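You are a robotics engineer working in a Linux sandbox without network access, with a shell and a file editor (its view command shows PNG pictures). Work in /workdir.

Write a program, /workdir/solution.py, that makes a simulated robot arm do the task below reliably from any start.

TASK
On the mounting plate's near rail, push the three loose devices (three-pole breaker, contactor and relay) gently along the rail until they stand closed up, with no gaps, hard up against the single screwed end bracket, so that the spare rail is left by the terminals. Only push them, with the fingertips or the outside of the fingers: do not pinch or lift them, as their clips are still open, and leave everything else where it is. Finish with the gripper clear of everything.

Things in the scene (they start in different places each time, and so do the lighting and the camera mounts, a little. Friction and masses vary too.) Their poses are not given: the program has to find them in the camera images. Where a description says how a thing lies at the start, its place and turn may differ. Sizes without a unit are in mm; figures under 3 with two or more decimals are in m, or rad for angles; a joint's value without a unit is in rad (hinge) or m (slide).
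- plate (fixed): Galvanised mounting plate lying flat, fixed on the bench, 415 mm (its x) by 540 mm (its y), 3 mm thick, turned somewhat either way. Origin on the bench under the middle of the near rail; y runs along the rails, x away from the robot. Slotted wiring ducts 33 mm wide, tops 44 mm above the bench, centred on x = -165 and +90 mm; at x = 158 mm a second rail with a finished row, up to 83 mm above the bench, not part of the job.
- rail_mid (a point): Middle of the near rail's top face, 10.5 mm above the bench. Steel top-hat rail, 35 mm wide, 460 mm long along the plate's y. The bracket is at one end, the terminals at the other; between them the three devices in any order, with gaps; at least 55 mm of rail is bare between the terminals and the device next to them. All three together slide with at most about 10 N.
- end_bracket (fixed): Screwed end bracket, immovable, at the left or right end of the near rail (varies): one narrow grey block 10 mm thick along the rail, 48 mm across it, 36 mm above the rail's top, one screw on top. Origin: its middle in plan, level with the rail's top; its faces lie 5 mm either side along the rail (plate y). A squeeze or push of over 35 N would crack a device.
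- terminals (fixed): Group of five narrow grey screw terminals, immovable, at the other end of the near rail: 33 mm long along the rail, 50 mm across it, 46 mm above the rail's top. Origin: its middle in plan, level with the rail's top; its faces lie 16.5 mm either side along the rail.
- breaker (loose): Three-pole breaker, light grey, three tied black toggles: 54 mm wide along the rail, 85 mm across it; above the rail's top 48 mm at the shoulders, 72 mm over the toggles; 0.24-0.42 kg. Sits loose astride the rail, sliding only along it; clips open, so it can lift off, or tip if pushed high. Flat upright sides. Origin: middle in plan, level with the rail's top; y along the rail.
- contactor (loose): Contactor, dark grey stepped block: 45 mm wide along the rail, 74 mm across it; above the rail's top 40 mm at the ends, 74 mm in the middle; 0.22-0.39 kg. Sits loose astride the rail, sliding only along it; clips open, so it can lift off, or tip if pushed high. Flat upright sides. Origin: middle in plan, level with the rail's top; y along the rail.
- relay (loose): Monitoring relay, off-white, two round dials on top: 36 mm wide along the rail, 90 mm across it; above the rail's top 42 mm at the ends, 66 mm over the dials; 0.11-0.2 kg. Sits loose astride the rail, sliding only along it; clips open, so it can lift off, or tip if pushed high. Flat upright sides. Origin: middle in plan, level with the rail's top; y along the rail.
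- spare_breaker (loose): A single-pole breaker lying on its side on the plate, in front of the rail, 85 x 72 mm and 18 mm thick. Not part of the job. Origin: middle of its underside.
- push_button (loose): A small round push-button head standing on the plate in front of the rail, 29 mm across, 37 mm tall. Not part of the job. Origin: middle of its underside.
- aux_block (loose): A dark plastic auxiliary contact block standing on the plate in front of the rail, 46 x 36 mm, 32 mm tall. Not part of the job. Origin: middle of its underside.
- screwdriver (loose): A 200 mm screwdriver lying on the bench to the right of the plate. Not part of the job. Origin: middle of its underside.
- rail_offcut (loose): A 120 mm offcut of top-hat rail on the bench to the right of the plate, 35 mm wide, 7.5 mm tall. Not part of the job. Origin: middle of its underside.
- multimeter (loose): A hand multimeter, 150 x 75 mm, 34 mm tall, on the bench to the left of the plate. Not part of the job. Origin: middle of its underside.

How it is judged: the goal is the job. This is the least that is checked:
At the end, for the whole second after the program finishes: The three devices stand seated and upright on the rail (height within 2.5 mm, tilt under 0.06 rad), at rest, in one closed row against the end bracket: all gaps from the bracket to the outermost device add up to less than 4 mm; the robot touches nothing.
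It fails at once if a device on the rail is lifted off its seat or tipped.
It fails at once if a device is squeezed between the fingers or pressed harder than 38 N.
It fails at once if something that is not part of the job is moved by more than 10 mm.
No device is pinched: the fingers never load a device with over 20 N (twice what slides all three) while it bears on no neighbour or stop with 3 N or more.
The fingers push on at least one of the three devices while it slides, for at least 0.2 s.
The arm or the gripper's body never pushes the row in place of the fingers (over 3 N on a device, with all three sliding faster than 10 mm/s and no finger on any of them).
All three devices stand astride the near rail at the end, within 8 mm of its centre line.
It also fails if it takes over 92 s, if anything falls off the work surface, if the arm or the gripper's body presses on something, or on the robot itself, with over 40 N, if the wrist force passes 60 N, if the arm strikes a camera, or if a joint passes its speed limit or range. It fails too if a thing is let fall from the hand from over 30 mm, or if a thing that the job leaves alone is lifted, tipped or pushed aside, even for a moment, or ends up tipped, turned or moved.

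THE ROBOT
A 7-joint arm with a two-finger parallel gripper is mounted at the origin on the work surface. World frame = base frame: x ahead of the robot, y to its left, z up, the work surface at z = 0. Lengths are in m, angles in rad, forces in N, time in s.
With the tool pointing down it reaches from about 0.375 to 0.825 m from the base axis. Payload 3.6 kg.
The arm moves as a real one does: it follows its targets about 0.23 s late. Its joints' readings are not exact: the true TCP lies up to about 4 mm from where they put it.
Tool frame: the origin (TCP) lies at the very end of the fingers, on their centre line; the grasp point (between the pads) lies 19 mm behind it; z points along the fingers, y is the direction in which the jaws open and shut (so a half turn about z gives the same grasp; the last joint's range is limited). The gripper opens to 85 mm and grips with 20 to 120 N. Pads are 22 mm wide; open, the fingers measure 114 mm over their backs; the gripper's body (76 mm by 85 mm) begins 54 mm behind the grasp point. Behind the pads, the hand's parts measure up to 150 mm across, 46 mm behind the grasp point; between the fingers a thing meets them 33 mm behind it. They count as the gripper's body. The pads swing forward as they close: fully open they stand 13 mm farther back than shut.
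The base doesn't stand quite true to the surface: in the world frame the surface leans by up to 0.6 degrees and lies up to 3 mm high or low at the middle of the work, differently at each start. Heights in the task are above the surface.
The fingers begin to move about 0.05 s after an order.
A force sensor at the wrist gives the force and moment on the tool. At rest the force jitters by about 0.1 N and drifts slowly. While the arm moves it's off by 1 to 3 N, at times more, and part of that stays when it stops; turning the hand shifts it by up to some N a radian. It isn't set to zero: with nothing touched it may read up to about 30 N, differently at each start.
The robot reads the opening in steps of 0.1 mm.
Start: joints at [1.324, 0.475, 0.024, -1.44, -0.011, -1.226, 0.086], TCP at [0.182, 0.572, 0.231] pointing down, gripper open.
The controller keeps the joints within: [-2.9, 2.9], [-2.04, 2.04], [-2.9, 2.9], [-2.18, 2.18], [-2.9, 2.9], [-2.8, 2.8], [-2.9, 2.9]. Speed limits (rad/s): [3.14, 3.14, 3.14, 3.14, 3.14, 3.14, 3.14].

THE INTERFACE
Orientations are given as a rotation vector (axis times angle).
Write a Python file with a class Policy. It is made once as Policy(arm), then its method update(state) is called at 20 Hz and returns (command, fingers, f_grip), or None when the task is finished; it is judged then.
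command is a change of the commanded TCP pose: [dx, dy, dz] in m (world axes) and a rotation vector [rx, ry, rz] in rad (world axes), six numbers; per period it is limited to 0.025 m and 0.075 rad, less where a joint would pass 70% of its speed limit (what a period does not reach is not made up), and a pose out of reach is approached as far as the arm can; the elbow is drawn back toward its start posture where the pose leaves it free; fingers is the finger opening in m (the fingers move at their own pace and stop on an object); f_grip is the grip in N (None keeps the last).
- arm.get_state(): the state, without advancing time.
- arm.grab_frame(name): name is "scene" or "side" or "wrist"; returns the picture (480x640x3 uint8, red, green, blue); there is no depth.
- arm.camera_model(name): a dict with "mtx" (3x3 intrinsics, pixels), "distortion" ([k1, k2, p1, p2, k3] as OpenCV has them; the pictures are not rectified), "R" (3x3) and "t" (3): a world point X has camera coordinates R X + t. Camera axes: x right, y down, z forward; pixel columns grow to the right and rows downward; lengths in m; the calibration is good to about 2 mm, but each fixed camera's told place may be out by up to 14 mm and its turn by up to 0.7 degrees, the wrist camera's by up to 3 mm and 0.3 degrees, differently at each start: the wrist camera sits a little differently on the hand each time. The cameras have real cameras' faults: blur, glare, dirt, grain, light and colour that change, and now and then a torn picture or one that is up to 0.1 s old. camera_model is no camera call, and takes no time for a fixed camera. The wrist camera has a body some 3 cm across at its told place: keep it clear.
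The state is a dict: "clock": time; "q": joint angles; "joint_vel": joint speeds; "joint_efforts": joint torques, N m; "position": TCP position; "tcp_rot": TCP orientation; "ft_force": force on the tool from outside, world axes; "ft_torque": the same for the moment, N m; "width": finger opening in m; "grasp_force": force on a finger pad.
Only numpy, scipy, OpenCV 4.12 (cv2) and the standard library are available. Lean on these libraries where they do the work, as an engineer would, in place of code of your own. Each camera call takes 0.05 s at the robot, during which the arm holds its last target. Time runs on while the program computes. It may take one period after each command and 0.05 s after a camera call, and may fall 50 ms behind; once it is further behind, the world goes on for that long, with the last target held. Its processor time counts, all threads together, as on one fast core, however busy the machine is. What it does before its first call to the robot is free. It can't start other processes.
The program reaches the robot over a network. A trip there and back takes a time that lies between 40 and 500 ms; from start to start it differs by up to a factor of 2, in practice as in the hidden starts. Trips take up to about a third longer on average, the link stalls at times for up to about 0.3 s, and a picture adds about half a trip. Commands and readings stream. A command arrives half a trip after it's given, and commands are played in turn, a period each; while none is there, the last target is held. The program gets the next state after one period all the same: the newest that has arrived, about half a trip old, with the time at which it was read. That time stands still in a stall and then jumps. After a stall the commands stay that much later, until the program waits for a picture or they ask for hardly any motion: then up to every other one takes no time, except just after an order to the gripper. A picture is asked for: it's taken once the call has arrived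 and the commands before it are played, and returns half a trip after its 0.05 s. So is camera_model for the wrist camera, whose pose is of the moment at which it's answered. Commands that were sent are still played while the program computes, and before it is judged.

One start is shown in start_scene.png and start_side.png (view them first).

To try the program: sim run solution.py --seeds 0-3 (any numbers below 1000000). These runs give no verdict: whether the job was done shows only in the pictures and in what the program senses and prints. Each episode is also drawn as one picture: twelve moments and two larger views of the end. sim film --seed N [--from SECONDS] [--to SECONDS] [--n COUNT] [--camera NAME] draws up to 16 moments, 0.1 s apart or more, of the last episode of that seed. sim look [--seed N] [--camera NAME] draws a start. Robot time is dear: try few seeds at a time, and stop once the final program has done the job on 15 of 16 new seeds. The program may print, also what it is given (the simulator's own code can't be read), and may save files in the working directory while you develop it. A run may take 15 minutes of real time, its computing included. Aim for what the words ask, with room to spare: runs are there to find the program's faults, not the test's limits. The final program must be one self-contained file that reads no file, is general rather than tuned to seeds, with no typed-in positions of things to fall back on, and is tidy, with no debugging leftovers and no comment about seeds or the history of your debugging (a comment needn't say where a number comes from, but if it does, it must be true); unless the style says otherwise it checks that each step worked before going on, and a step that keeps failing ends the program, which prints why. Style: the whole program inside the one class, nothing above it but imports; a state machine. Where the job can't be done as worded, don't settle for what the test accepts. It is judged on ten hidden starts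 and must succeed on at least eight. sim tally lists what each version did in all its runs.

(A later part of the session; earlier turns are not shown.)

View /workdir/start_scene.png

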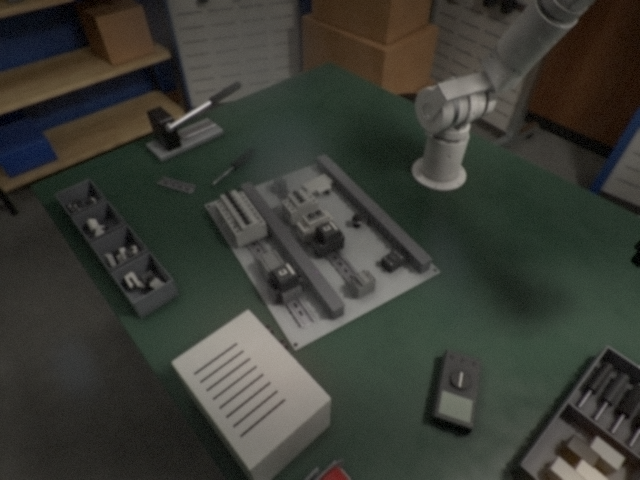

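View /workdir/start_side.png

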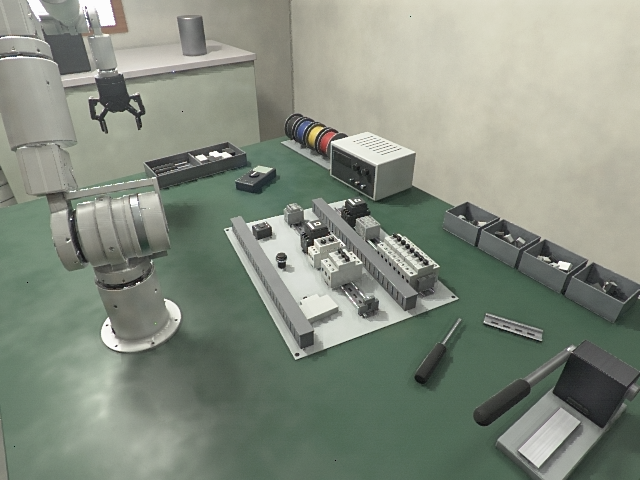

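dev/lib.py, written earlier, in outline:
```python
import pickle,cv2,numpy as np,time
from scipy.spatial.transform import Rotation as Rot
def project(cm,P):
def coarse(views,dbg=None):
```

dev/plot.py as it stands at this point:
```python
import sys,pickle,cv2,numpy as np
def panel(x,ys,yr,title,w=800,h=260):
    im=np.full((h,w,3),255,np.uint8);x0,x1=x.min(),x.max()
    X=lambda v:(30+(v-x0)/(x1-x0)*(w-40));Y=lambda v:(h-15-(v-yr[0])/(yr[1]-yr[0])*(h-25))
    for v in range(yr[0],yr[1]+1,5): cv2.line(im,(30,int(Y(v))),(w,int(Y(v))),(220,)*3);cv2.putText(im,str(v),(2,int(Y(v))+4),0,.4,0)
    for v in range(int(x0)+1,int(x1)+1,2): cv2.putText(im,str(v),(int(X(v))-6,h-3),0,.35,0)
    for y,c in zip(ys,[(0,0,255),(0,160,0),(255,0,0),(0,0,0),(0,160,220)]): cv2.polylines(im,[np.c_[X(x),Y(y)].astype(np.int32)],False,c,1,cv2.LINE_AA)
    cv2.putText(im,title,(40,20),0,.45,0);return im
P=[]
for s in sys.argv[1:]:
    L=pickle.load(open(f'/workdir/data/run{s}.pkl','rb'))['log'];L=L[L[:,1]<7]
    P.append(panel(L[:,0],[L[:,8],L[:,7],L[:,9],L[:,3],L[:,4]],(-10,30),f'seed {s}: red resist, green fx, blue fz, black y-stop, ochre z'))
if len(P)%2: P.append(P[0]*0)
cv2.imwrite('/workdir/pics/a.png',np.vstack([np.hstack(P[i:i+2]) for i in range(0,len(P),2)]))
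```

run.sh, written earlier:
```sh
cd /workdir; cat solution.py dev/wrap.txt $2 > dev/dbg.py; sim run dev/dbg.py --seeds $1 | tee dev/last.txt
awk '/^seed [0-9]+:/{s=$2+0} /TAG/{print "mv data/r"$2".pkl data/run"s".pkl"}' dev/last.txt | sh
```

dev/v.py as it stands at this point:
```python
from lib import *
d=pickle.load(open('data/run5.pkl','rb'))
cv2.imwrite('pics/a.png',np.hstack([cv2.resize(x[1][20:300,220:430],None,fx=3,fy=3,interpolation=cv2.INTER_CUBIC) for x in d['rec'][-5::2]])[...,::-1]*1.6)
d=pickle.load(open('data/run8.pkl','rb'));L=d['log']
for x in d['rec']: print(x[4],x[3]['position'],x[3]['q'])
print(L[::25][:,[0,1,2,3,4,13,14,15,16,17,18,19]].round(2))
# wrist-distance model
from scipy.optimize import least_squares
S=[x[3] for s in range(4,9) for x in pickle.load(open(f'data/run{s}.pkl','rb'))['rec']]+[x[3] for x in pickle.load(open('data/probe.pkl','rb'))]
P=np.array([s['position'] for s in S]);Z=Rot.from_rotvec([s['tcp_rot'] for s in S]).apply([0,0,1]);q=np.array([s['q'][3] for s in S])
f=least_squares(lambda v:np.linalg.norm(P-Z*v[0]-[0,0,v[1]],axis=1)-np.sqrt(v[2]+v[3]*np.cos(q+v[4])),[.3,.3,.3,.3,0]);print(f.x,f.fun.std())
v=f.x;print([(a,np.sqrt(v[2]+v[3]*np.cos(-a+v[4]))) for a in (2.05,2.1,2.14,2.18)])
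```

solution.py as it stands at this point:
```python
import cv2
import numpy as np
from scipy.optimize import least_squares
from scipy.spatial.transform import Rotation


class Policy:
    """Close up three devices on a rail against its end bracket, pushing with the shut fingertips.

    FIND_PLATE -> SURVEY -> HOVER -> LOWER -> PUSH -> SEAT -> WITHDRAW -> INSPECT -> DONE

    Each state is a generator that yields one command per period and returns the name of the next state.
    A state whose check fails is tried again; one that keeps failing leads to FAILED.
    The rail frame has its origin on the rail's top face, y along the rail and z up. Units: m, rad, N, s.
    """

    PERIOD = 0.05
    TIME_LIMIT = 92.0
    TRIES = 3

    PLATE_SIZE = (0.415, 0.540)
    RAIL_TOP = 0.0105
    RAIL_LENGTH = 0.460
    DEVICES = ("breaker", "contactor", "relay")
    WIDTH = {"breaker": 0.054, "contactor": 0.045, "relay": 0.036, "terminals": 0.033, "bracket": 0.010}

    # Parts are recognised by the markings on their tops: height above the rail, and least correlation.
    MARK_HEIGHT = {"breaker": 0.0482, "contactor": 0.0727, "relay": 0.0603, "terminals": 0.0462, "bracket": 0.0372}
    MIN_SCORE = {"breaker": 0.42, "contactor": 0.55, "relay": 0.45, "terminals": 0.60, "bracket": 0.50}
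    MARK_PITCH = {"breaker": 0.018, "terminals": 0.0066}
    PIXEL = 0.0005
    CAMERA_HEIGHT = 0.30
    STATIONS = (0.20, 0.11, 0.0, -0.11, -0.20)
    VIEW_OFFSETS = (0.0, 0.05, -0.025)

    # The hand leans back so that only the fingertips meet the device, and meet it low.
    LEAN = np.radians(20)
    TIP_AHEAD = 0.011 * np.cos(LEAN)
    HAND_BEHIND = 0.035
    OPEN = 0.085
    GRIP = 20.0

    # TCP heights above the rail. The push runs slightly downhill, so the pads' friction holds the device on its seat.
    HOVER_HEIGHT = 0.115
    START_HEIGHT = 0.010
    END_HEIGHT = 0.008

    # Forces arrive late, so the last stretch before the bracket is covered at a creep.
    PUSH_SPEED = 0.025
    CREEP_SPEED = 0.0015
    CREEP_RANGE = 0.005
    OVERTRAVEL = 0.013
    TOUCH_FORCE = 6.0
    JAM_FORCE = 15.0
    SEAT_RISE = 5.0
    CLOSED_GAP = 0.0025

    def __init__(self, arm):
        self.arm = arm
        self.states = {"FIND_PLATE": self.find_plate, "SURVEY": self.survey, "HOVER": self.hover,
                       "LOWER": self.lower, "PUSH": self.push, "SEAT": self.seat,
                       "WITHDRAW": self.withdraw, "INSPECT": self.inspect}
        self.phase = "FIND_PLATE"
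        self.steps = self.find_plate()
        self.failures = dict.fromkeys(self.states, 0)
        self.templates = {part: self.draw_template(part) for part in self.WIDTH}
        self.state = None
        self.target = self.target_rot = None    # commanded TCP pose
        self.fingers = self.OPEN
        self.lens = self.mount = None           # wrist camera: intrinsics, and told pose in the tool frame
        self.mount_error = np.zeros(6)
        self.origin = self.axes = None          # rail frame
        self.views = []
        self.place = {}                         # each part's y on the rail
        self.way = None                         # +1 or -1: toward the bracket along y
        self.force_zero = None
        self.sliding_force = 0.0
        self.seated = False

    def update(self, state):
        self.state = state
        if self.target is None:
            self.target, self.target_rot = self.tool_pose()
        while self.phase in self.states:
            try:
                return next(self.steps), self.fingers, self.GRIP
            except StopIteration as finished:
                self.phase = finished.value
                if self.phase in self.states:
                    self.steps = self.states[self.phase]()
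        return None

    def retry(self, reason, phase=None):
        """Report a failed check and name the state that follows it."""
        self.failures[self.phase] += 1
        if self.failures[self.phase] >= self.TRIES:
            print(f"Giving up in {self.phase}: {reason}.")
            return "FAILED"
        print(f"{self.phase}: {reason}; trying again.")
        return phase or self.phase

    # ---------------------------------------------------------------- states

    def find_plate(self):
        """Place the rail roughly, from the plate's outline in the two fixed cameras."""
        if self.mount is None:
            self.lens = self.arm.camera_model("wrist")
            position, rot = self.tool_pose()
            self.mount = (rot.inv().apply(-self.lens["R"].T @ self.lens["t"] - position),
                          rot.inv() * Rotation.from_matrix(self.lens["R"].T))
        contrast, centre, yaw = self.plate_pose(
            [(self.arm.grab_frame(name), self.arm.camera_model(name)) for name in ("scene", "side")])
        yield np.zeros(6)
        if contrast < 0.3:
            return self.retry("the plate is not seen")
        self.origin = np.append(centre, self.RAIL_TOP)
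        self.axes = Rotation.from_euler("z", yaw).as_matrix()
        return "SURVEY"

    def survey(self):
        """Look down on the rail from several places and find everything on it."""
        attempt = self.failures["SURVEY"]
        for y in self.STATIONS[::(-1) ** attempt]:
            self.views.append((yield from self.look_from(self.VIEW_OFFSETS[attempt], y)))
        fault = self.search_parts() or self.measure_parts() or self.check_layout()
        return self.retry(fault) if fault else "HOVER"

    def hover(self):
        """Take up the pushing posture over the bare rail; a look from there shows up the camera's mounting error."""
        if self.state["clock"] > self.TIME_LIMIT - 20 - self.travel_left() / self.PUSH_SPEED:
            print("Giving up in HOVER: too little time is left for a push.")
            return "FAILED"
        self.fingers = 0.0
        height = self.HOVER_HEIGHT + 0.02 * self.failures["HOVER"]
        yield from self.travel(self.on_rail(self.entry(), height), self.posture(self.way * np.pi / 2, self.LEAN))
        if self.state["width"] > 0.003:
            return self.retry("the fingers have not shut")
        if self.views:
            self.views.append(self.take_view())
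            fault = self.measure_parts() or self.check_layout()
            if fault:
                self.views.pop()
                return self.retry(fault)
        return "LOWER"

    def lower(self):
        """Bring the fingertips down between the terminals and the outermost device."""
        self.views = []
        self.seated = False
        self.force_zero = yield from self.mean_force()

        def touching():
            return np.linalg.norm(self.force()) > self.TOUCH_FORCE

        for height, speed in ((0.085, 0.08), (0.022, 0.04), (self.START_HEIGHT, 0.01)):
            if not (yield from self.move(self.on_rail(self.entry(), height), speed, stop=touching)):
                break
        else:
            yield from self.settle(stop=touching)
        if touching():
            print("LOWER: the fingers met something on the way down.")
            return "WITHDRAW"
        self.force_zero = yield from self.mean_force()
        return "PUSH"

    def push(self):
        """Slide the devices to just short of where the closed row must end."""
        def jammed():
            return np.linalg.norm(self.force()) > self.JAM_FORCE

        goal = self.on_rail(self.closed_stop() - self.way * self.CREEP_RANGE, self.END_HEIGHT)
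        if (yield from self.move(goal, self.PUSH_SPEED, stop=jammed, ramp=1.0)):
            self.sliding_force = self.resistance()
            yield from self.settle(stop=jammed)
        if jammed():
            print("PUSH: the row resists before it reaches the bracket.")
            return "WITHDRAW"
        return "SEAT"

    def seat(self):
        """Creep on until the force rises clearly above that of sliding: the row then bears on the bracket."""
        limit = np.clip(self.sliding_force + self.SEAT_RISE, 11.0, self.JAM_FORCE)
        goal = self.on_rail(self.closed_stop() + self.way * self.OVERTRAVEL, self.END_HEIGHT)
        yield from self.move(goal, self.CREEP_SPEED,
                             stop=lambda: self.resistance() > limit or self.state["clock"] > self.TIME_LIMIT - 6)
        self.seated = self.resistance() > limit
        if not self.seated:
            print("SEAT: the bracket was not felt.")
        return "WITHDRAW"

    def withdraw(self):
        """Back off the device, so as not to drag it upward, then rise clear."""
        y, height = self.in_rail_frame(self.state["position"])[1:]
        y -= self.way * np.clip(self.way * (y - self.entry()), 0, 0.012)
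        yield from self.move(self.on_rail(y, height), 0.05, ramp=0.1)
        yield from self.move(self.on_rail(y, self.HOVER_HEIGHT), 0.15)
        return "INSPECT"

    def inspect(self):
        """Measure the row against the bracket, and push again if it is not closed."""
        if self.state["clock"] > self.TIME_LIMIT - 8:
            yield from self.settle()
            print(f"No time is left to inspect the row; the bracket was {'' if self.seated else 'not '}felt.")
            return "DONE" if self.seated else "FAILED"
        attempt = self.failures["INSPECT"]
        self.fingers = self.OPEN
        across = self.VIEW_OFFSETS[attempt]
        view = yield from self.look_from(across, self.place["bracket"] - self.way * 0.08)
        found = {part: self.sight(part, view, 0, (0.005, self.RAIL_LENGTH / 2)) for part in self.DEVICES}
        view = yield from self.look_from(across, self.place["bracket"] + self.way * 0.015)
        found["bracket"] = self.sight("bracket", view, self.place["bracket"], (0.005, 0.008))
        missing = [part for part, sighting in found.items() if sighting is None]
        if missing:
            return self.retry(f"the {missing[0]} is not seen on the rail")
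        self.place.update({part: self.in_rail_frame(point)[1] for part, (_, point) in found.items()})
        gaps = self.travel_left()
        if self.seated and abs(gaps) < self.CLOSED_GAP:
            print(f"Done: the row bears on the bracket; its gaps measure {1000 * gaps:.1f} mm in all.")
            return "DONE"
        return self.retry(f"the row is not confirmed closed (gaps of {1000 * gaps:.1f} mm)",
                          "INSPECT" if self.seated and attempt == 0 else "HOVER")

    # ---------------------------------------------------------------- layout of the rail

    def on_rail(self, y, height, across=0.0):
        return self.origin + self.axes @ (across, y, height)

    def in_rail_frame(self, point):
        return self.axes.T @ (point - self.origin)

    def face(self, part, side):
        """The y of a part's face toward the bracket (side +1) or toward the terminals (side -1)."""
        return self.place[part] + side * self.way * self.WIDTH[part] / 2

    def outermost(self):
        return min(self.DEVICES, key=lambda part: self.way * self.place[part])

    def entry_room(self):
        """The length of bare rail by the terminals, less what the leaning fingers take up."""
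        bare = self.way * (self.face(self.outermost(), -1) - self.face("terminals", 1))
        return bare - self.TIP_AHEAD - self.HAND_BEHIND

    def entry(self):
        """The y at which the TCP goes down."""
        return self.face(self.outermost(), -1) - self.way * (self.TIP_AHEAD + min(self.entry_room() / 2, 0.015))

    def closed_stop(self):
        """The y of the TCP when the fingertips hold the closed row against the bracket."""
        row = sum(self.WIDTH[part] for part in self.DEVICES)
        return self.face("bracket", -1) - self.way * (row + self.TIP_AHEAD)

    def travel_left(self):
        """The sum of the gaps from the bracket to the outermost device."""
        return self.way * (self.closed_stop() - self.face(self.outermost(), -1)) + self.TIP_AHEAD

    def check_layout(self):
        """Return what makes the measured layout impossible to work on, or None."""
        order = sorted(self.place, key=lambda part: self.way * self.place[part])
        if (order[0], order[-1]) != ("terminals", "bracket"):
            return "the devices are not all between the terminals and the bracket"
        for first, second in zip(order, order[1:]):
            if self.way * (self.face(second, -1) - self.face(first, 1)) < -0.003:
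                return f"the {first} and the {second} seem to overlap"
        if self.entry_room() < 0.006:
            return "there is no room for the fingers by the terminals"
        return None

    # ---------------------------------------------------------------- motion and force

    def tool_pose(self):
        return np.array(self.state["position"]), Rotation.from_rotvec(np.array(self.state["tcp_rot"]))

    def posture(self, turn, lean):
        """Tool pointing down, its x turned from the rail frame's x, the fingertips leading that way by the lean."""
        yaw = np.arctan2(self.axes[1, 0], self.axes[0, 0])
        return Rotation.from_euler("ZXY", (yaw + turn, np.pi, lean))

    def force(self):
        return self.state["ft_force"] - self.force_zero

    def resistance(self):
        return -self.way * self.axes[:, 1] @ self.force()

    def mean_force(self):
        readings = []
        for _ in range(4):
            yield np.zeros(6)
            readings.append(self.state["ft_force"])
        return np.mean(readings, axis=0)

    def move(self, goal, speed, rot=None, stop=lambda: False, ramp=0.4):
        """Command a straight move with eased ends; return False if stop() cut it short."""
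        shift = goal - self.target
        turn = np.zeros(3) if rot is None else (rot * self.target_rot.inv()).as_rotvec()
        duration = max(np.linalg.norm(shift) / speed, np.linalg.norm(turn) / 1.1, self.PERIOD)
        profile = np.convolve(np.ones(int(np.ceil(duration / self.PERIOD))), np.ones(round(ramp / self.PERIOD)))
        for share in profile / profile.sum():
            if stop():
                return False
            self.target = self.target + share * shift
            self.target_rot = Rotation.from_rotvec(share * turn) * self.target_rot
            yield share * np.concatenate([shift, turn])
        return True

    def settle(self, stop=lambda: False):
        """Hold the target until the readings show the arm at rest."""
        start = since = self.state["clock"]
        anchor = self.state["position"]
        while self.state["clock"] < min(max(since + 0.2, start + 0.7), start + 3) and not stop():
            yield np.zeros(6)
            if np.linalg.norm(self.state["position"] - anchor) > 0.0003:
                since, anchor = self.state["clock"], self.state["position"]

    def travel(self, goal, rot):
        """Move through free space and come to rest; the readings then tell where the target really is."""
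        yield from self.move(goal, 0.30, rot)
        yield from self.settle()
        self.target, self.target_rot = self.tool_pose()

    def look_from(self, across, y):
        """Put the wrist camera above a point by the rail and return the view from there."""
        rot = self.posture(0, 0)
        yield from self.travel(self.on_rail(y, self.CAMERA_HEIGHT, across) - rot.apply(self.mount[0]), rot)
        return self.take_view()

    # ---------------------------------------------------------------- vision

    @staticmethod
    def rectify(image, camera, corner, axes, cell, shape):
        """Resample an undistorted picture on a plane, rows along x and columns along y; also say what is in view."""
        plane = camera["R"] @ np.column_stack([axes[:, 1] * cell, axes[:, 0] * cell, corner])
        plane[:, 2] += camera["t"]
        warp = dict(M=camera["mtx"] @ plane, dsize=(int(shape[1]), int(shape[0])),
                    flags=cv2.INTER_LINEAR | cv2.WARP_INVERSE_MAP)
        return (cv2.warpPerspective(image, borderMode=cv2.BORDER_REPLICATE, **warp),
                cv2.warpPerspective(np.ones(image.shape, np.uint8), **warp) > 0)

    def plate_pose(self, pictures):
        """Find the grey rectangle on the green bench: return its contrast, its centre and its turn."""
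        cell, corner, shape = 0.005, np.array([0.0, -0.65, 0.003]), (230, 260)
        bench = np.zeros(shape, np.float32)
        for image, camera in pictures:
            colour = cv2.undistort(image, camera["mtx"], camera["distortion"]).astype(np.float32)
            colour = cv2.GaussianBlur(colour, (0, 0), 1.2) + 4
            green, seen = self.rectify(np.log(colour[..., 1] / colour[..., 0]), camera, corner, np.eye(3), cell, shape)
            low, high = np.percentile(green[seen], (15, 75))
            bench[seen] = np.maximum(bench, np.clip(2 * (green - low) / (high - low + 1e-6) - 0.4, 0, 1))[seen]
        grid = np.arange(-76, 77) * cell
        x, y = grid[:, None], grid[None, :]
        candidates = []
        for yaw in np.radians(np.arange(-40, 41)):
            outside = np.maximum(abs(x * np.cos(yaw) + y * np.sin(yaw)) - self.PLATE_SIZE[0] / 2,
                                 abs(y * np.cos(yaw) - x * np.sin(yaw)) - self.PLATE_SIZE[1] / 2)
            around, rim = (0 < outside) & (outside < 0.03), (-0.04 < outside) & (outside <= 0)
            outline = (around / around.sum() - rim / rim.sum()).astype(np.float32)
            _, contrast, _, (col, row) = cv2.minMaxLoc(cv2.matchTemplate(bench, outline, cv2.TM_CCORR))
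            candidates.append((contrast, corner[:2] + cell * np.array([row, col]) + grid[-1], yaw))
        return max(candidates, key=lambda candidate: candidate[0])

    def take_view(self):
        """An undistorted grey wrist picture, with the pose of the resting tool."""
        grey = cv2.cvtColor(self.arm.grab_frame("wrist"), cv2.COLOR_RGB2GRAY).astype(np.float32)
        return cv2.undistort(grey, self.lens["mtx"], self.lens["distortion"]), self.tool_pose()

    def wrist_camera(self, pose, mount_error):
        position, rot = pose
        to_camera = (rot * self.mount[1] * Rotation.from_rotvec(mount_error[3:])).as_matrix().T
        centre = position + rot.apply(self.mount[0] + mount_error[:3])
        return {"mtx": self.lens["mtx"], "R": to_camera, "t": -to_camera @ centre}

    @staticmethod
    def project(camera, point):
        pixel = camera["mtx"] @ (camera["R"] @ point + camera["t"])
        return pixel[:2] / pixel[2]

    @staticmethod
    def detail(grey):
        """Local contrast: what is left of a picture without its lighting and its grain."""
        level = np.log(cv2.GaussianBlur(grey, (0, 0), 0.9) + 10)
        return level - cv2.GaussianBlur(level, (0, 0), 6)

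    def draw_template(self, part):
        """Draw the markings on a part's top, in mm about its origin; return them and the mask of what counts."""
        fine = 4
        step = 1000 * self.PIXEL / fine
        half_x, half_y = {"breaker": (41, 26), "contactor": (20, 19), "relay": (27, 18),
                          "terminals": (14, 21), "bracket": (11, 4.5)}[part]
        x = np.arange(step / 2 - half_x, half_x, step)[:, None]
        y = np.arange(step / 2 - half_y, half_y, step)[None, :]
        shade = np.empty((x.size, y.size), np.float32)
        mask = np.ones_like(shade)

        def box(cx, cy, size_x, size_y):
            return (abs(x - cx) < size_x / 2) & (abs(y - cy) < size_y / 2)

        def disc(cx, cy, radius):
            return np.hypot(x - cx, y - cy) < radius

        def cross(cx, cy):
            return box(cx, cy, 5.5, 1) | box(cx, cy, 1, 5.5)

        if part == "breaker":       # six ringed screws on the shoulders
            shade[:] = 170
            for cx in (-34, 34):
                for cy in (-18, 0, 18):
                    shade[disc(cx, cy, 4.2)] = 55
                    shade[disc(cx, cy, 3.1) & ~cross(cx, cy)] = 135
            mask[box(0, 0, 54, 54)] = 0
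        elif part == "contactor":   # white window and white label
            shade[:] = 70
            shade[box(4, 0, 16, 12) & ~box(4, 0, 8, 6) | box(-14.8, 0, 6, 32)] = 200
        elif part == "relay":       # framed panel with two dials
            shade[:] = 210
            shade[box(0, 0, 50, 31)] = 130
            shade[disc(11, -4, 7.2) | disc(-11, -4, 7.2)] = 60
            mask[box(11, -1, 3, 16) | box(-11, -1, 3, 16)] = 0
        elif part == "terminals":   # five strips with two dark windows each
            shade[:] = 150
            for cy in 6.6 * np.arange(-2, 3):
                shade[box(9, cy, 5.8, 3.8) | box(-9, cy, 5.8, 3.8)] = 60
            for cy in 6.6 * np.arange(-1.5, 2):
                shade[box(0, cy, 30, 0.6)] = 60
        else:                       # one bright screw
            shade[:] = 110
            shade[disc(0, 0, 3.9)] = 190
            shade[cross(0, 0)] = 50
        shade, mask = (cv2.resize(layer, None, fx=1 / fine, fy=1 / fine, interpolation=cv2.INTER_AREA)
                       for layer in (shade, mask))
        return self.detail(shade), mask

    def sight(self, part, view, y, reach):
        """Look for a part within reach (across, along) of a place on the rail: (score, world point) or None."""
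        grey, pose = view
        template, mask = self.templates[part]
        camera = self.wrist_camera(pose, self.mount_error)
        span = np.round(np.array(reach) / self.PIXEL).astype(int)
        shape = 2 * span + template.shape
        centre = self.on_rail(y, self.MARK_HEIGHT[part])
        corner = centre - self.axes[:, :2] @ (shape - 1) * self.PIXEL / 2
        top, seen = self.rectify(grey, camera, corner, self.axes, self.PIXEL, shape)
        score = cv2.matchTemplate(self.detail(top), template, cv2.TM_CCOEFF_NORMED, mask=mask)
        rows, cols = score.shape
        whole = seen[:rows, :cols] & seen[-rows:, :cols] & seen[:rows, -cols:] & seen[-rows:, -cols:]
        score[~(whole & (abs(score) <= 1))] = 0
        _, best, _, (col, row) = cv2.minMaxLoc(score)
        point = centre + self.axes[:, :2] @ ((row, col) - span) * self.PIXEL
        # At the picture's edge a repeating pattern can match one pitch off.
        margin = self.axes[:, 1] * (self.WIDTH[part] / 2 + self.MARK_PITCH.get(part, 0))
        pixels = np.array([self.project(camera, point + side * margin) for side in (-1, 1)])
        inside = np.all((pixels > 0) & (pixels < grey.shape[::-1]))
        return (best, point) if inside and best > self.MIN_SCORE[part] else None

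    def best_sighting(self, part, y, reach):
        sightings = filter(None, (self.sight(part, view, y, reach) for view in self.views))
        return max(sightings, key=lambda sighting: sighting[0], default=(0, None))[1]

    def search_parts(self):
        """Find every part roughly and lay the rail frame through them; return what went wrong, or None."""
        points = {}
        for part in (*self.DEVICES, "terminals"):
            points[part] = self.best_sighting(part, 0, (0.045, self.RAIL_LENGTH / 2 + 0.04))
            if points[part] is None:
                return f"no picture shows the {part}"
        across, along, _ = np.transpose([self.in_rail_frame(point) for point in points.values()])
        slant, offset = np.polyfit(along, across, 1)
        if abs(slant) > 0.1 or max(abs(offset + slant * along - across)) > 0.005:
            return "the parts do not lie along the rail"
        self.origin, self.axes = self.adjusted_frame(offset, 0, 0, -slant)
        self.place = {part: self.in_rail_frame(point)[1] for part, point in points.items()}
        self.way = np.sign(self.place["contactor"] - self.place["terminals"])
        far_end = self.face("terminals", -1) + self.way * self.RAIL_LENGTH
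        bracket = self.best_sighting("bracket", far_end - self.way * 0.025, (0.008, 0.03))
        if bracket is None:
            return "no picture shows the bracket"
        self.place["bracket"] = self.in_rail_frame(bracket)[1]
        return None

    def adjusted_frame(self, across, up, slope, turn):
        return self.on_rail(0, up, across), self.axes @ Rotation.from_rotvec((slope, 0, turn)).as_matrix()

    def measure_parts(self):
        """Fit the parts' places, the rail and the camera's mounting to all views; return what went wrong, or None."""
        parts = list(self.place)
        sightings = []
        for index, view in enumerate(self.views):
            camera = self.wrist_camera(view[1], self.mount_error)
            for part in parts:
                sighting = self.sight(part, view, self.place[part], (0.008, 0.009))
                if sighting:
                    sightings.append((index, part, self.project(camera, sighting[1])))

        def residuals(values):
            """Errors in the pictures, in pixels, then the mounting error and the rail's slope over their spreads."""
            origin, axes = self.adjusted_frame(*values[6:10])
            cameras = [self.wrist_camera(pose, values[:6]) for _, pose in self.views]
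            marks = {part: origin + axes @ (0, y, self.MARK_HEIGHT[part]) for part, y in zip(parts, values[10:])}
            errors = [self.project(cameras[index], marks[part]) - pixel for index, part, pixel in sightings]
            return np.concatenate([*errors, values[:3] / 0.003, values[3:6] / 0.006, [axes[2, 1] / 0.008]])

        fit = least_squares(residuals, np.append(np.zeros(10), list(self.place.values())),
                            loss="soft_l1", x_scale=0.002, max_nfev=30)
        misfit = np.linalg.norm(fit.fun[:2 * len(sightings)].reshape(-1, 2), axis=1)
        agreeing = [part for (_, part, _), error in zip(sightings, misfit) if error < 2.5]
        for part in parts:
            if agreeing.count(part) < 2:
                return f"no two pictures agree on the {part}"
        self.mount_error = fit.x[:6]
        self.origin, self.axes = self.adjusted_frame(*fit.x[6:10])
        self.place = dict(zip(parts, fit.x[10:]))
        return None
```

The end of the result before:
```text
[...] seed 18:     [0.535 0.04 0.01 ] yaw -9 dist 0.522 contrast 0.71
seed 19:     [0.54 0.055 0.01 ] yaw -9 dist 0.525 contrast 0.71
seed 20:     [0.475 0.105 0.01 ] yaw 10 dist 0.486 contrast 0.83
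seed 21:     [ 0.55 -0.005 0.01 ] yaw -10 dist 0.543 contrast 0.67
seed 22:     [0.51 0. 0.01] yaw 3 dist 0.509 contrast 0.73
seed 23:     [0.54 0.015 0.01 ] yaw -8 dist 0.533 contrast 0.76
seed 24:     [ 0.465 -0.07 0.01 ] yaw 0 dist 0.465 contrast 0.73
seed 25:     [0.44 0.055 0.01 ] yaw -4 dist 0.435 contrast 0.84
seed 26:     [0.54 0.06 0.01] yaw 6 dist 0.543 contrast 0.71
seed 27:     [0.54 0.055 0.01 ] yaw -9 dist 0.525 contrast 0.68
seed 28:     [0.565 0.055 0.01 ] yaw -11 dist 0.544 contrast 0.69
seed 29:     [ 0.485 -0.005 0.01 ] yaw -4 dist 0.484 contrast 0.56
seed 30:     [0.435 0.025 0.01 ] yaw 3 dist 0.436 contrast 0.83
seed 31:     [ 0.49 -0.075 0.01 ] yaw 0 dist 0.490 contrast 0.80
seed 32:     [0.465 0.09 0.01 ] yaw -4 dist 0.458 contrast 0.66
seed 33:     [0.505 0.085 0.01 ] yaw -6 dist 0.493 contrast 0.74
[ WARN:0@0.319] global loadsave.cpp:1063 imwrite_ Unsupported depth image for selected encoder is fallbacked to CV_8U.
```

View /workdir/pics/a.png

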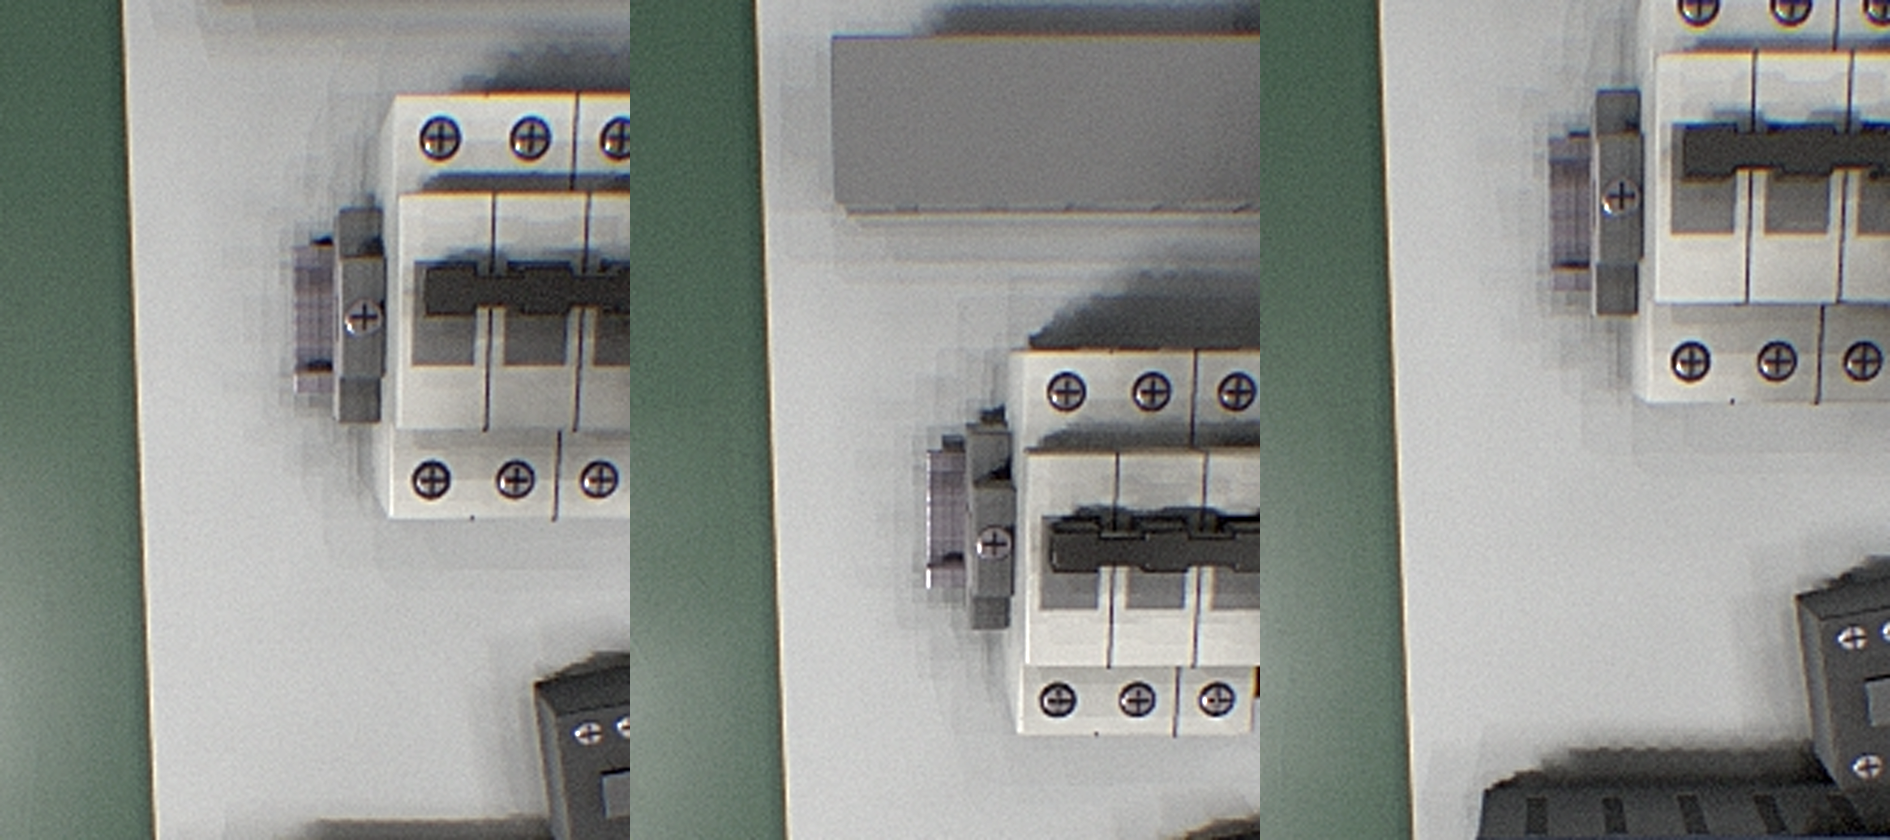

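```bash
cd /workdir; cat > dev/t4.py <<'E'
from lib import *
import sys
src=open('solution.py').read();exec(src)
def load(s,phases=('SURVEY','HOVER')):
    d=pickle.load(open(f'data/run{s}.pkl','rb'));r=d['rec'];P=Policy(None)
    c,o,yaw=P.plate_pose([(x[1],x[2]) for x in r[:2]]);P.origin=np.r_[o,.0105];P.axes=Rot.from_euler('z',yaw).as_matrix()
    P.lens=L=d['lens'];P.mount=(d['mount'][0],Rot.from_matrix(d['mount'][1]))
    V=[((cv2.undistort(cv2.cvtColor(x[1],cv2.COLOR_RGB2GRAY).astype(np.float32),L['mtx'],L['distortion']),(x[3]['position'],Rot.from_rotvec(x[3]['tcp_rot']))),x[4]) for x in r[2:]]
    P.views=[v for v,p in V if p in phases]
    return P,[v for v,p in V]
if __name__=='__main__':
    D=[load(s) for s in range(4,9)]
    for P,V in D: assert not (P.search_parts() or P.measure_parts())
    for size,sh,cr in (("11, 4.5",190,50),("11, 4.5",150,50),("6, 4",190,50),("6, 4",155,50),("6, 3.5",155,45),("8, 3.5",155,45),("6, 3",155,45),("8, 3",165,40)):
        g={};exec(src.replace('"bracket": (11, 4.5)',f'"bracket": ({size})').replace("3.9)] = 190",f"3.9)] = {sh}").replace("cross(0, 0)] = 50",f"cross(0, 0)] = {cr}"),g);T=g['Policy'](None).templates
        print(size,sh,cr)
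        for P,V in D:
            P.templates=T;P.MIN_SCORE=dict(bracket=0);b=P.place['bracket']
            t=[P.sight('bracket',v,b,(.002,.002)) for v in V[:5]+V[7::2]]
            f=[P.sight('bracket',v,b+k,(.008,.015)) for v in V[:5] for k in (-.018,.018)]
            print('   ',[round(x[0],2) for x in t if x],'false %.2f'%max(x[0] for x in f if x))
E
python3 dev/t4.py
```

```text
11, 4.5 190 50
    [0.7, 0.8, 0.21] false 0.29
    [0.74, 0.76, 0.52, 0.59, 0.53] false 0.34
    [0.86, 0.77, 0.85] false 0.30
    [0.79, 0.74, 0.83] false 0.28
    [0.73, 0.79, 0.86, 0.83] false 0.29
11, 4.5 150 50
    [0.67, 0.7, 0.16] false 0.30
    [0.78, 0.65, 0.54, 0.59, 0.56] false 0.28
    [0.75, 0.73, 0.77] false 0.32
    [0.72, 0.7, 0.72] false 0.26
    [0.65, 0.66, 0.78, 0.76] false 0.31
6, 4 190 50
    [0.79, 0.85, 0.22] false 0.42
    [0.78, 0.82, 0.6, 0.68, 0.6] false 0.42
    [0.85, 0.83, 0.87] false 0.46
    [0.87, 0.84, 0.84] false 0.42
    [0.81, 0.85, 0.92, 0.86] false 0.42
6, 4 155 50
    [0.77, 0.8, 0.2] false 0.41
    [0.83, 0.74, 0.65, 0.69, 0.65] false 0.41
    [0.79, 0.8, 0.82] false 0.44
    [0.83, 0.81, 0.78] false 0.40
    [0.75, 0.76, 0.88, 0.83] false 0.47
6, 3.5 155 45
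    [0.78, 0.83, 0.21] false 0.45
    [0.85, 0.76, 0.72, 0.73, 0.73] false 0.44
    [0.81, 0.82, 0.83] false 0.46
    [0.85, 0.82, 0.8] false 0.41
    [0.77, 0.77, 0.89, 0.84] false 0.51
8, 3.5 155 45
    [0.77, 0.81, 0.17] false 0.40
    [0.85, 0.73, 0.72, 0.72, 0.73] false 0.38
    [0.79, 0.81, 0.81] false 0.40
    [0.84, 0.8, 0.79] false 0.34
    [0.74, 0.74, 0.87, 0.83] false 0.47
6, 3 155 45
    [0.8, 0.84, 0.21] false 0.51
    [0.88, 0.78, 0.8, 0.77, 0.8] false 0.46
    [0.82, 0.84, 0.84] false 0.48
    [0.84, 0.85, 0.81] false 0.43
    [0.78, 0.78, 0.89, 0.83] false 0.51
8, 3 165 40
    [0.8, 0.84, 0.18] false 0.41
    [0.87, 0.78, 0.78, 0.75, 0.79] false 0.41
    [0.82, 0.85, 0.83] false 0.42
    [0.84, 0.84, 0.81] false 0.37
    [0.77, 0.78, 0.88, 0.83] false 0.47
```

```bash
cd /workdir; python3 - <<'E'
s=open('solution.py').read()
def rep(a,b):
    global s
    assert s.count(a)==1,a
    s=s.replace(a,b)
rep('"bracket": (11, 4.5)','"bracket": (8, 3)');rep("3.9)] = 190","3.9)] = 165");rep("cross(0, 0)] = 50","cross(0, 0)] = 40");rep('"bracket": 0.50','"bracket": 0.56')
rep("START_HEIGHT = 0.010\n    END_HEIGHT = 0.008","START_HEIGHT = 0.014\n    CREEP_HEIGHT = 0.0085\n    END_HEIGHT = 0.0075")
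rep("self.CREEP_RANGE, self.END_HEIGHT","self.CREEP_RANGE, self.CREEP_HEIGHT")
rep("(0.022, 0.04)","(0.024, 0.04)")
rep("(0.0, 0.05, -0.025)","(0.0, 0.035, -0.025)")
rep("    OPEN = 0.085\n    GRIP = 20.0\n","""    OPEN = 0.085
    GRIP = 20.0

    # Over a rail nearer to the base than this, the wrist is kept farther out to spare the elbow's range.
    EASY_REACH = 0.45
    WRIST_TO_TIP = 0.38
""")
rep("""        across = self.VIEW_OFFSETS[attempt]
        view = yield from self.look_from(across, self.place["bracket"] - self.way * 0.08)
""","""        view = yield from self.look_from(self.VIEW_OFFSETS[attempt], middle)
""")
rep("""        self.fingers = self.OPEN
        view =""","""        self.fingers = self.OPEN
        middle = self.reached + self.way * 0.07
        view =""")
rep("""        view = yield from self.look_from(across, self.place["bracket"] + self.way * 0.015)
        found["bracket"] = self.sight("bracket", view, self.place["bracket"], (0.005, 0.008))
""","")
rep("""        y, height = self.in_rail_frame(self.state["position"])[1:]
        y -= self.way * np.clip(self.way * (y - self.entry()), 0, 0.012)
""","""        _, self.reached, height = self.in_rail_frame(self.state["position"])
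        y = self.reached - self.way * np.clip(self.way * (self.reached - self.entry()), 0, 0.012)
""")
rep("        self.force_zero = None\n","        self.reached = None                     # the TCP's y at the end of the last push\n        self.force_zero = None\n")
rep('''    def posture(self, turn, lean):
        """Tool pointing down, its x turned from the rail frame's x, the fingertips leading that way by the lean."""
        yaw = np.arctan2(self.axes[1, 0], self.axes[0, 0])
        return Rotation.from_euler("ZXY", (yaw + turn, np.pi, lean))
''','''    def rail_yaw(self):
        return np.arctan2(self.axes[1, 0], self.axes[0, 0])

    def cramp(self):
        """How much nearer to the base the rail passes than is easy for the arm."""
        return np.clip(self.EASY_REACH - self.origin @ self.axes[:, 0], 0, 0.05)

    def push_posture(self):
        """Jaws across the rail, fingertips leading toward the bracket."""
        outward = Rotation.from_rotvec(self.axes[:, 1] * self.cramp() / self.WRIST_TO_TIP)
        return outward * Rotation.from_euler("ZXY", (self.rail_yaw() + self.way * np.pi / 2, np.pi, self.LEAN))
''')
rep("""        rot = self.posture(0, 0)
        yield from self.travel(self.on_rail(y, self.CAMERA_HEIGHT, across) - rot.apply(self.mount[0]), rot)
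""","""        rot = Rotation.from_euler("ZX", (self.rail_yaw(), np.pi))
        viewpoint = self.on_rail(y, self.CAMERA_HEIGHT, across + self.cramp())
        yield from self.travel(viewpoint - rot.apply(self.mount[0]), rot)
""")
rep("""        height = self.HOVER_HEIGHT + 0.02 * self.failures["HOVER"]
        yield from self.travel(self.on_rail(self.entry(), height), self.posture(self.way * np.pi / 2, self.LEAN))
""","""        goal = self.on_rail(self.entry(), self.HOVER_HEIGHT + 0.02 * self.failures["HOVER"])
        rot = self.push_posture()
        yield from self.travel(goal, rot)
        if np.linalg.norm(goal - self.target) > 0.01 or (rot * self.target_rot.inv()).magnitude() > 0.04:
            return self.retry("the pushing posture was not reached")
""")
open('solution.py','w').write(s)
E
cat > dev/t5.py <<'E'
from t4 import *
rng=np.random.default_rng(0)
def glare(g):
    y,x=np.mgrid[:480,:640];c=rng.uniform([100,60],[540,220]);return g+200*np.exp(-((x-c[0])**2+(y-c[1])**2)/2/70**2)
def tear(g):
    if rng.random()<.3: g=g.copy();r=rng.integers(20,200);g[r:]=np.roll(g[r:],rng.choice([-10,-6,-3,3,6,10]),1)
    return g
F=dict(clean=lambda g:g,dark=lambda g:g*.3+rng.normal(0,3,g.shape),blur=lambda g:cv2.GaussianBlur(g,(0,0),1.2),bright=lambda g:g*1.7,glare=glare,tear=tear,tear2=tear,coarse=lambda g:g)
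for s in map(int,sys.argv[1:]):
    out=[]
    for n,f in F.items():
        P,V=load(s);P.views=[(np.clip(f(g),0,255).astype(np.float32),p) for g,p in P.views]
        if n=='coarse': P.origin,P.axes=P.adjusted_frame(.02,0,0,rng.choice([-1,1])*.045)
        e=P.search_parts() or P.measure_parts() or P.check_layout()
        if e: out.append(f'{n}: {e}');continue
        W=np.array([P.on_rail(y,0) for y in P.place.values()])
        if n=='clean': W0=W
        out.append(f'{n}: {abs(W-W0).max()*1e3:.1f}')
    print(s,' | '.join(out))
E
python3 dev/t5.py 4 5 6 7 8; bash dev/run.sh 30; bash dev/run.sh 25; bash dev/run.sh 10; python3 dev/plot.py 30 25 10
```

View /workdir/pics/a.png

```text
4 clean: 0.0 | dark: 0.2 | blur: 0.5 | bright: 0.5 | glare: 0.6 | tear: 1.1 | tear2: 0.0 | coarse: 0.4
5 clean: 0.0 | dark: 0.0 | blur: 0.1 | bright: 0.0 | glare: 0.0 | tear: 1.8 | tear2: 0.7 | coarse: 0.7
6 clean: 0.0 | dark: 0.3 | blur: 0.2 | bright: 0.2 | glare: 0.1 | tear: 0.0 | tear2: 1.8 | coarse: 0.4
7 clean: 0.0 | dark: 0.2 | blur: 0.1 | bright: 0.1 | glare: 0.3 | tear: 0.4 | tear2: 1.1 | coarse: no picture shows the breaker
8 clean: 0.0 | dark: 0.0 | blur: 0.3 | bright: 0.0 | glare: 0.2 | tear: 4.2 | tear2: no two pictures agree on the terminals | coarse: 0.3
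seed 30: ran (53.48 s, 1.18 s of it while the program computed)
  peaks (forces smoothed over 0.04 s; joint_speed as a share of its limit): {'wrist_N': 19.72, 'joint_speed': 0.62}
  printed:
     fit n 13 rms 0.79 max 1.29 mount [-0.  -0.  -0.1 -1.4 -1.5  9.5] rail [ 0.1 -1.7 -3.9  0.9]
     fit n 15 rms 0.68 max 1.26 mount [ 1.1 -0.1  0.2 -0.2 -1.5  8.5] rail [ 1.4 -0.5  1.3  0.3]
     way -1.0 {'breaker': 74.2, 'contactor': -75.4, 'relay': -5.0, 'terminals': 213.1, 'bracket': -215.5} room 50 travel 177 origin [0.4236 0.0244 0.0084] yaw 1.9 slope -2.6
    Done: the row bears on the bracket; its gaps measure -0.5 mm in all.
      FIND_PLATE 0.0 SURVEY 1.8 HOVER 17.7 LOWER 23.2 PUSH 29.4 SEAT 39.2 WITHDRAW 46.4 INSPECT 47.9 DONE 51.2
      peak 14.6 N at 2.50 mm; sliding 1.9; push max fx/fy/fz [0.8 2.5 2.2] lower max 1.0 qmax [0.87 0.67 0.34 2.11 0.27 1.04 2.26]
      TAG 3239
seed 30 drawn, picture: /workdir/pics/film_37_30.png
1 run
seed 25: ran (52.89 s, 1.19 s of it while the program computed)
  peaks (forces smoothed over 0.04 s; joint_speed as a share of its limit): {'wrist_N': 18.76, 'joint_speed': 0.61}
  printed:
     fit n 13 rms 0.44 max 0.92 mount [ 0.   0.   0.   0.  -1.7 11. ] rail [ 0.6  1.9 -1.5 -1.4]
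     fit n 15 rms 0.48 max 0.82 mount [ 1.2  1.9 -0.   0.2 -1.6 12.2] rail [ 1.2  0.1 -0.4 -1.1]
     way -1.0 {'breaker': -0.8, 'contactor': 66.8, 'relay': -69.9, 'terminals': 203.3, 'bracket': -225.4} room 52 travel 175 origin [0.4305 0.0557 0.0125] yaw -3.3 slope -1.8
    Done: the row bears on the bracket; its gaps measure -0.1 mm in all.
      FIND_PLATE 0.0 SURVEY 1.7 HOVER 17.8 LOWER 23.0 PUSH 29.2 SEAT 38.7 WITHDRAW 45.7 INSPECT 47.2 DONE 50.8
      peak 13.2 N at 2.10 mm; sliding 1.8; push max fx/fy/fz [0.8 2.1 2.2] lower max 0.9 qmax [0.85 0.69 0.32 2.12 0.27 1.11 2.34]
      TAG 1062
seed 25 drawn, picture: /workdir/pics/film_38_25.png
1 run
seed 10: ran (56.03 s, 1.17 s of it while the program computed)
  peaks (forces smoothed over 0.04 s; joint_speed as a share of its limit): {'wrist_N': 15.88, 'joint_speed': 0.44}
  printed:
     fit n 14 rms 1.34 max 2.74 mount [-0.1  0.1 -0.1  0.8 -0.9 12.1] rail [ 0.1 -0.  12.8 -3.4]
     fit n 16 rms 1.09 max 2.76 mount [ 1.   1.3  0.3  1.3 -0.8 11.2] rail [ 1.2 -0.6 -0.1  0.8]
     way 1.0 {'breaker': -8.0, 'contactor': 78.5, 'relay': -78.4, 'terminals': -232.7, 'bracket': 196.8} room 74 travel 153 origin [ 0.5681 -0.019   0.0099] yaw -8.2 slope 12.7
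    Done: the row bears on the bracket; its gaps measure -0.7 mm in all.
      FIND_PLATE 0.0 SURVEY 2.1 HOVER 20.1 LOWER 25.7 PUSH 32.2 SEAT 40.6 WITHDRAW 48.4 INSPECT 49.9 DONE 53.6
      peak 13.0 N at 2.06 mm; sliding 2.7; push max fx/fy/fz [0.7 3.1 3.3] lower max 0.9 qmax [0.53 0.7  0.29 1.74 0.38 1.06 1.97]
      TAG 4797
seed 10 drawn, picture: /workdir/pics/film_39_10.png
1 run
```

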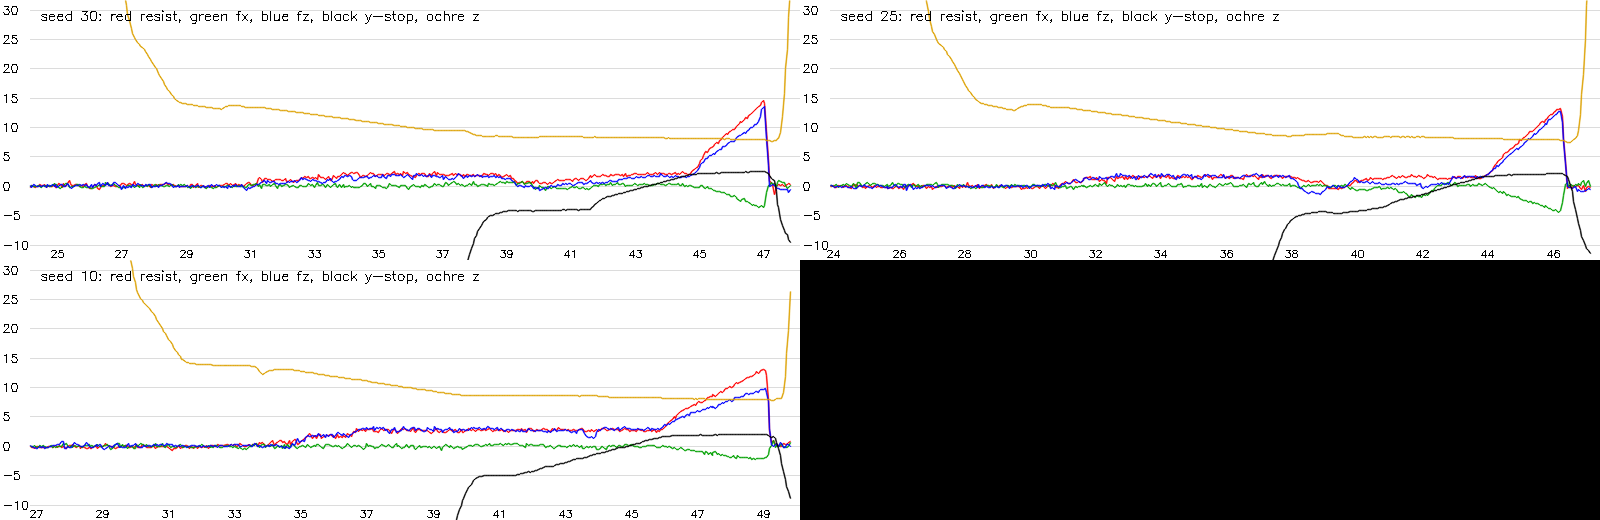

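```bash
cd /workdir; python3 - <<'E'
s=open('solution.py').read()
def rep(a,b):
    global s
    assert s.count(a)==1,a
    s=s.replace(a,b)
rep('''        for part in (*self.DEVICES, "terminals"):
            points''','''        for part in ("contactor", "relay", "terminals"):
            points''')
rep('''        far_end = self.face("terminals", -1) + self.way * self.RAIL_LENGTH
        bracket = self.best_sighting("bracket", far_end - self.way * 0.025, (0.008, 0.03))
        if bracket is None:
            return "no picture shows the bracket"
        self.place["bracket"] = self.in_rail_frame(bracket)[1]
''','''        # The finer markings are sought once the rail's line is known.
        far_end = self.face("terminals", -1) + self.way * (self.RAIL_LENGTH - 0.025)
        for part, y, reach in (("breaker", 0, self.RAIL_LENGTH / 2), ("bracket", far_end, 0.03)):
            point = self.best_sighting(part, y, (0.012, reach))
            if point is None:
                return f"no picture shows the {part}"
            self.place[part] = self.in_rail_frame(point)[1]
''')
rep("error < 2.5","error < 3.5")
rep("self.TIME_LIMIT - 20 -","self.TIME_LIMIT - 25 -")
rep("""        middle = self.reached + self.way * 0.07
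        view = yield from self.look_from(self.VIEW_OFFSETS[attempt], middle)
""","""        spread = max(self.ROW_LENGTH, *(self.way * (self.place[part] - self.reached) for part in self.DEVICES))
        view = yield from self.look_from(self.VIEW_OFFSETS[attempt], self.reached + self.way * spread / 2)
""")
rep("""        row = sum(self.WIDTH[part] for part in self.DEVICES)
""","");rep("(row + self.TIP_AHEAD)","(self.ROW_LENGTH + self.TIP_AHEAD)")
rep('''"bracket": 0.010}
''','''"bracket": 0.010}
    ROW_LENGTH = sum(map(WIDTH.get, DEVICES))
''')
open('solution.py','w').write(s)
E
python3 dev/t5.py 4 5 6 7 8 10 25 30
cat > dev/force.txt <<'E'
    def seat(s):
        r = yield from Base.seat(s)
        if not s.failures['INSPECT']: s.seated=False
        return r
E
cat > dev/force2.txt <<'E'
    def check_layout(s):
        if not s.failures['SURVEY']: s.views=[]; return 'forced'
        return Base.check_layout(s)
E
bash dev/run.sh 12 dev/force.txt;bash dev/run.sh 29 dev/force2.txt
```

```text
4 clean: 0.0 | dark: 0.2 | blur: 0.3 | bright: 0.4 | glare: 0.9 | tear: 1.2 | tear2: 0.0 | coarse: 0.3
5 clean: 0.0 | dark: 0.0 | blur: no two pictures agree on the bracket | bright: 0.0 | glare: 0.0 | tear: 2.0 | tear2: 0.9 | coarse: 0.7
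6 clean: 0.0 | dark: 0.2 | blur: 0.1 | bright: 0.1 | glare: 0.2 | tear: 0.0 | tear2: 1.5 | coarse: 0.2
7 clean: 0.0 | dark: 0.1 | blur: 0.1 | bright: 0.1 | glare: 0.1 | tear: 0.4 | tear2: 1.1 | coarse: 0.4
8 clean: 0.0 | dark: 0.0 | blur: 0.3 | bright: 0.0 | glare: 0.2 | tear: 4.2 | tear2: no two pictures agree on the terminals | coarse: 0.3
10 clean: 0.0 | dark: 0.5 | blur: 0.7 | bright: 1.6 | glare: no two pictures agree on the contactor | tear: no two pictures agree on the terminals | tear2: 5.8 | coarse: 0.7
25 clean: 0.0 | dark: 0.2 | blur: no two pictures agree on the bracket | bright: 0.4 | glare: 0.5 | tear: 2.5 | tear2: 0.0 | coarse: 0.5
30 clean: 0.0 | dark: 0.2 | blur: no two pictures agree on the bracket | bright: no two pictures agree on the bracket | glare: no picture shows the bracket | tear: no two pictures agree on the bracket | tear2: 0.9 | coarse: 0.1
seed 12: ran (79.57 s, 1.02 s of it while the program computed)
  peaks (forces smoothed over 0.04 s; joint_speed as a share of its limit): {'wrist_N': 16.28, 'joint_speed': 0.48}
  printed:
     fit n 13 rms 0.68 max 1.27 mount [-0.  -0.  -0.1 -2.6 -2.5  7.7] rail [-0.4  2.4 -2.6 -1.9]
     fit n 15 rms 0.44 max 0.83 mount [-0.4 -0.1 -0.1 -1.5 -1.4  6.9] rail [-0.2  0.2 -0.2 -0.1]
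     way 1.0 {'contactor': 69.8, 'relay': -18.4, 'terminals': -224.3, 'breaker': -84.1, 'bracket': 204.8} room 51 travel 176 origin [0.5053 0.1064 0.0131] yaw -7.6 slope -2.8
    INSPECT: the row is not confirmed closed (gaps of -0.2 mm); trying again.
     way 1.0 {'contactor': 177.0, 'relay': 137.0, 'terminals': -224.3, 'breaker': 92.0, 'bracket': 204.8} room 227 travel -0 origin [0.5053 0.1064 0.0131] yaw -7.6 slope -2.8
    Done: the row bears on the bracket; its gaps measure -0.2 mm in all.
      FIND_PLATE 0.0 SURVEY 2.2 HOVER 17.8 LOWER 22.9 PUSH 29.3 SEAT 38.8 WITHDRAW 46.2 INSPECT 47.8 HOVER 51.5 LOWER 55.7 PUSH 61.3 SEAT 63.8 WITHDRAW 71.9 INSPECT 73.3 DONE 77.2
      peak 14.1 N at 2.56 mm; sliding -0.0; push max fx/fy/fz [1.6 3.9 3.7] lower max 1.0 qmax [0.8  0.59 0.32 1.94 0.48 1.04 1.97]
      TAG 5753
seed 12 drawn, picture: /workdir/pics/film_40_12.png
1 run
seed 29: ran (68.98 s, 1.74 s of it while the program computed)
  peaks (forces smoothed over 0.04 s; joint_speed as a share of its limit): {'wrist_N': 16.3, 'joint_speed': 0.51}
  printed:
     fit n 13 rms 0.50 max 1.21 mount [ 0.  -0.   0.  -1.  -1.3 12.3] rail [ 0.3  2.6 -8.4 -0. ]
    SURVEY: forced; trying again.
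     fit n 13 rms 0.56 max 1.24 mount [-0.  -0.  -0.  -1.  -0.2 10.3] rail [ 0.2  0.8 -1.3  1.9]
     fit n 15 rms 0.63 max 2.06 mount [ 1.8 -0.7  0.4  0.  -0.6 10.3] rail [ 2.  -0.7 -0.9  0.1]
     way -1.0 {'contactor': -65.7, 'relay': 85.3, 'terminals': 214.2, 'breaker': 12.9, 'bracket': -214.0} room 49 travel 177 origin [ 0.4553 -0.003   0.0132] yaw -5.4 slope -10.5
    Done: the row bears on the bracket; its gaps measure -0.5 mm in all.
      FIND_PLATE 0.0 SURVEY 1.6 HOVER 33.3 LOWER 38.1 PUSH 44.1 SEAT 54.1 WITHDRAW 61.8 INSPECT 63.2 DONE 66.9
      peak 13.1 N at 2.87 mm; sliding 1.7; push max fx/fy/fz [0.9 2.5 1.9] lower max 0.9 qmax [0.76 0.69 0.34 2.1  0.28 1.03 2.34]
      TAG 10780
seed 29 drawn, picture: /workdir/pics/film_41_29.png
1 run
```

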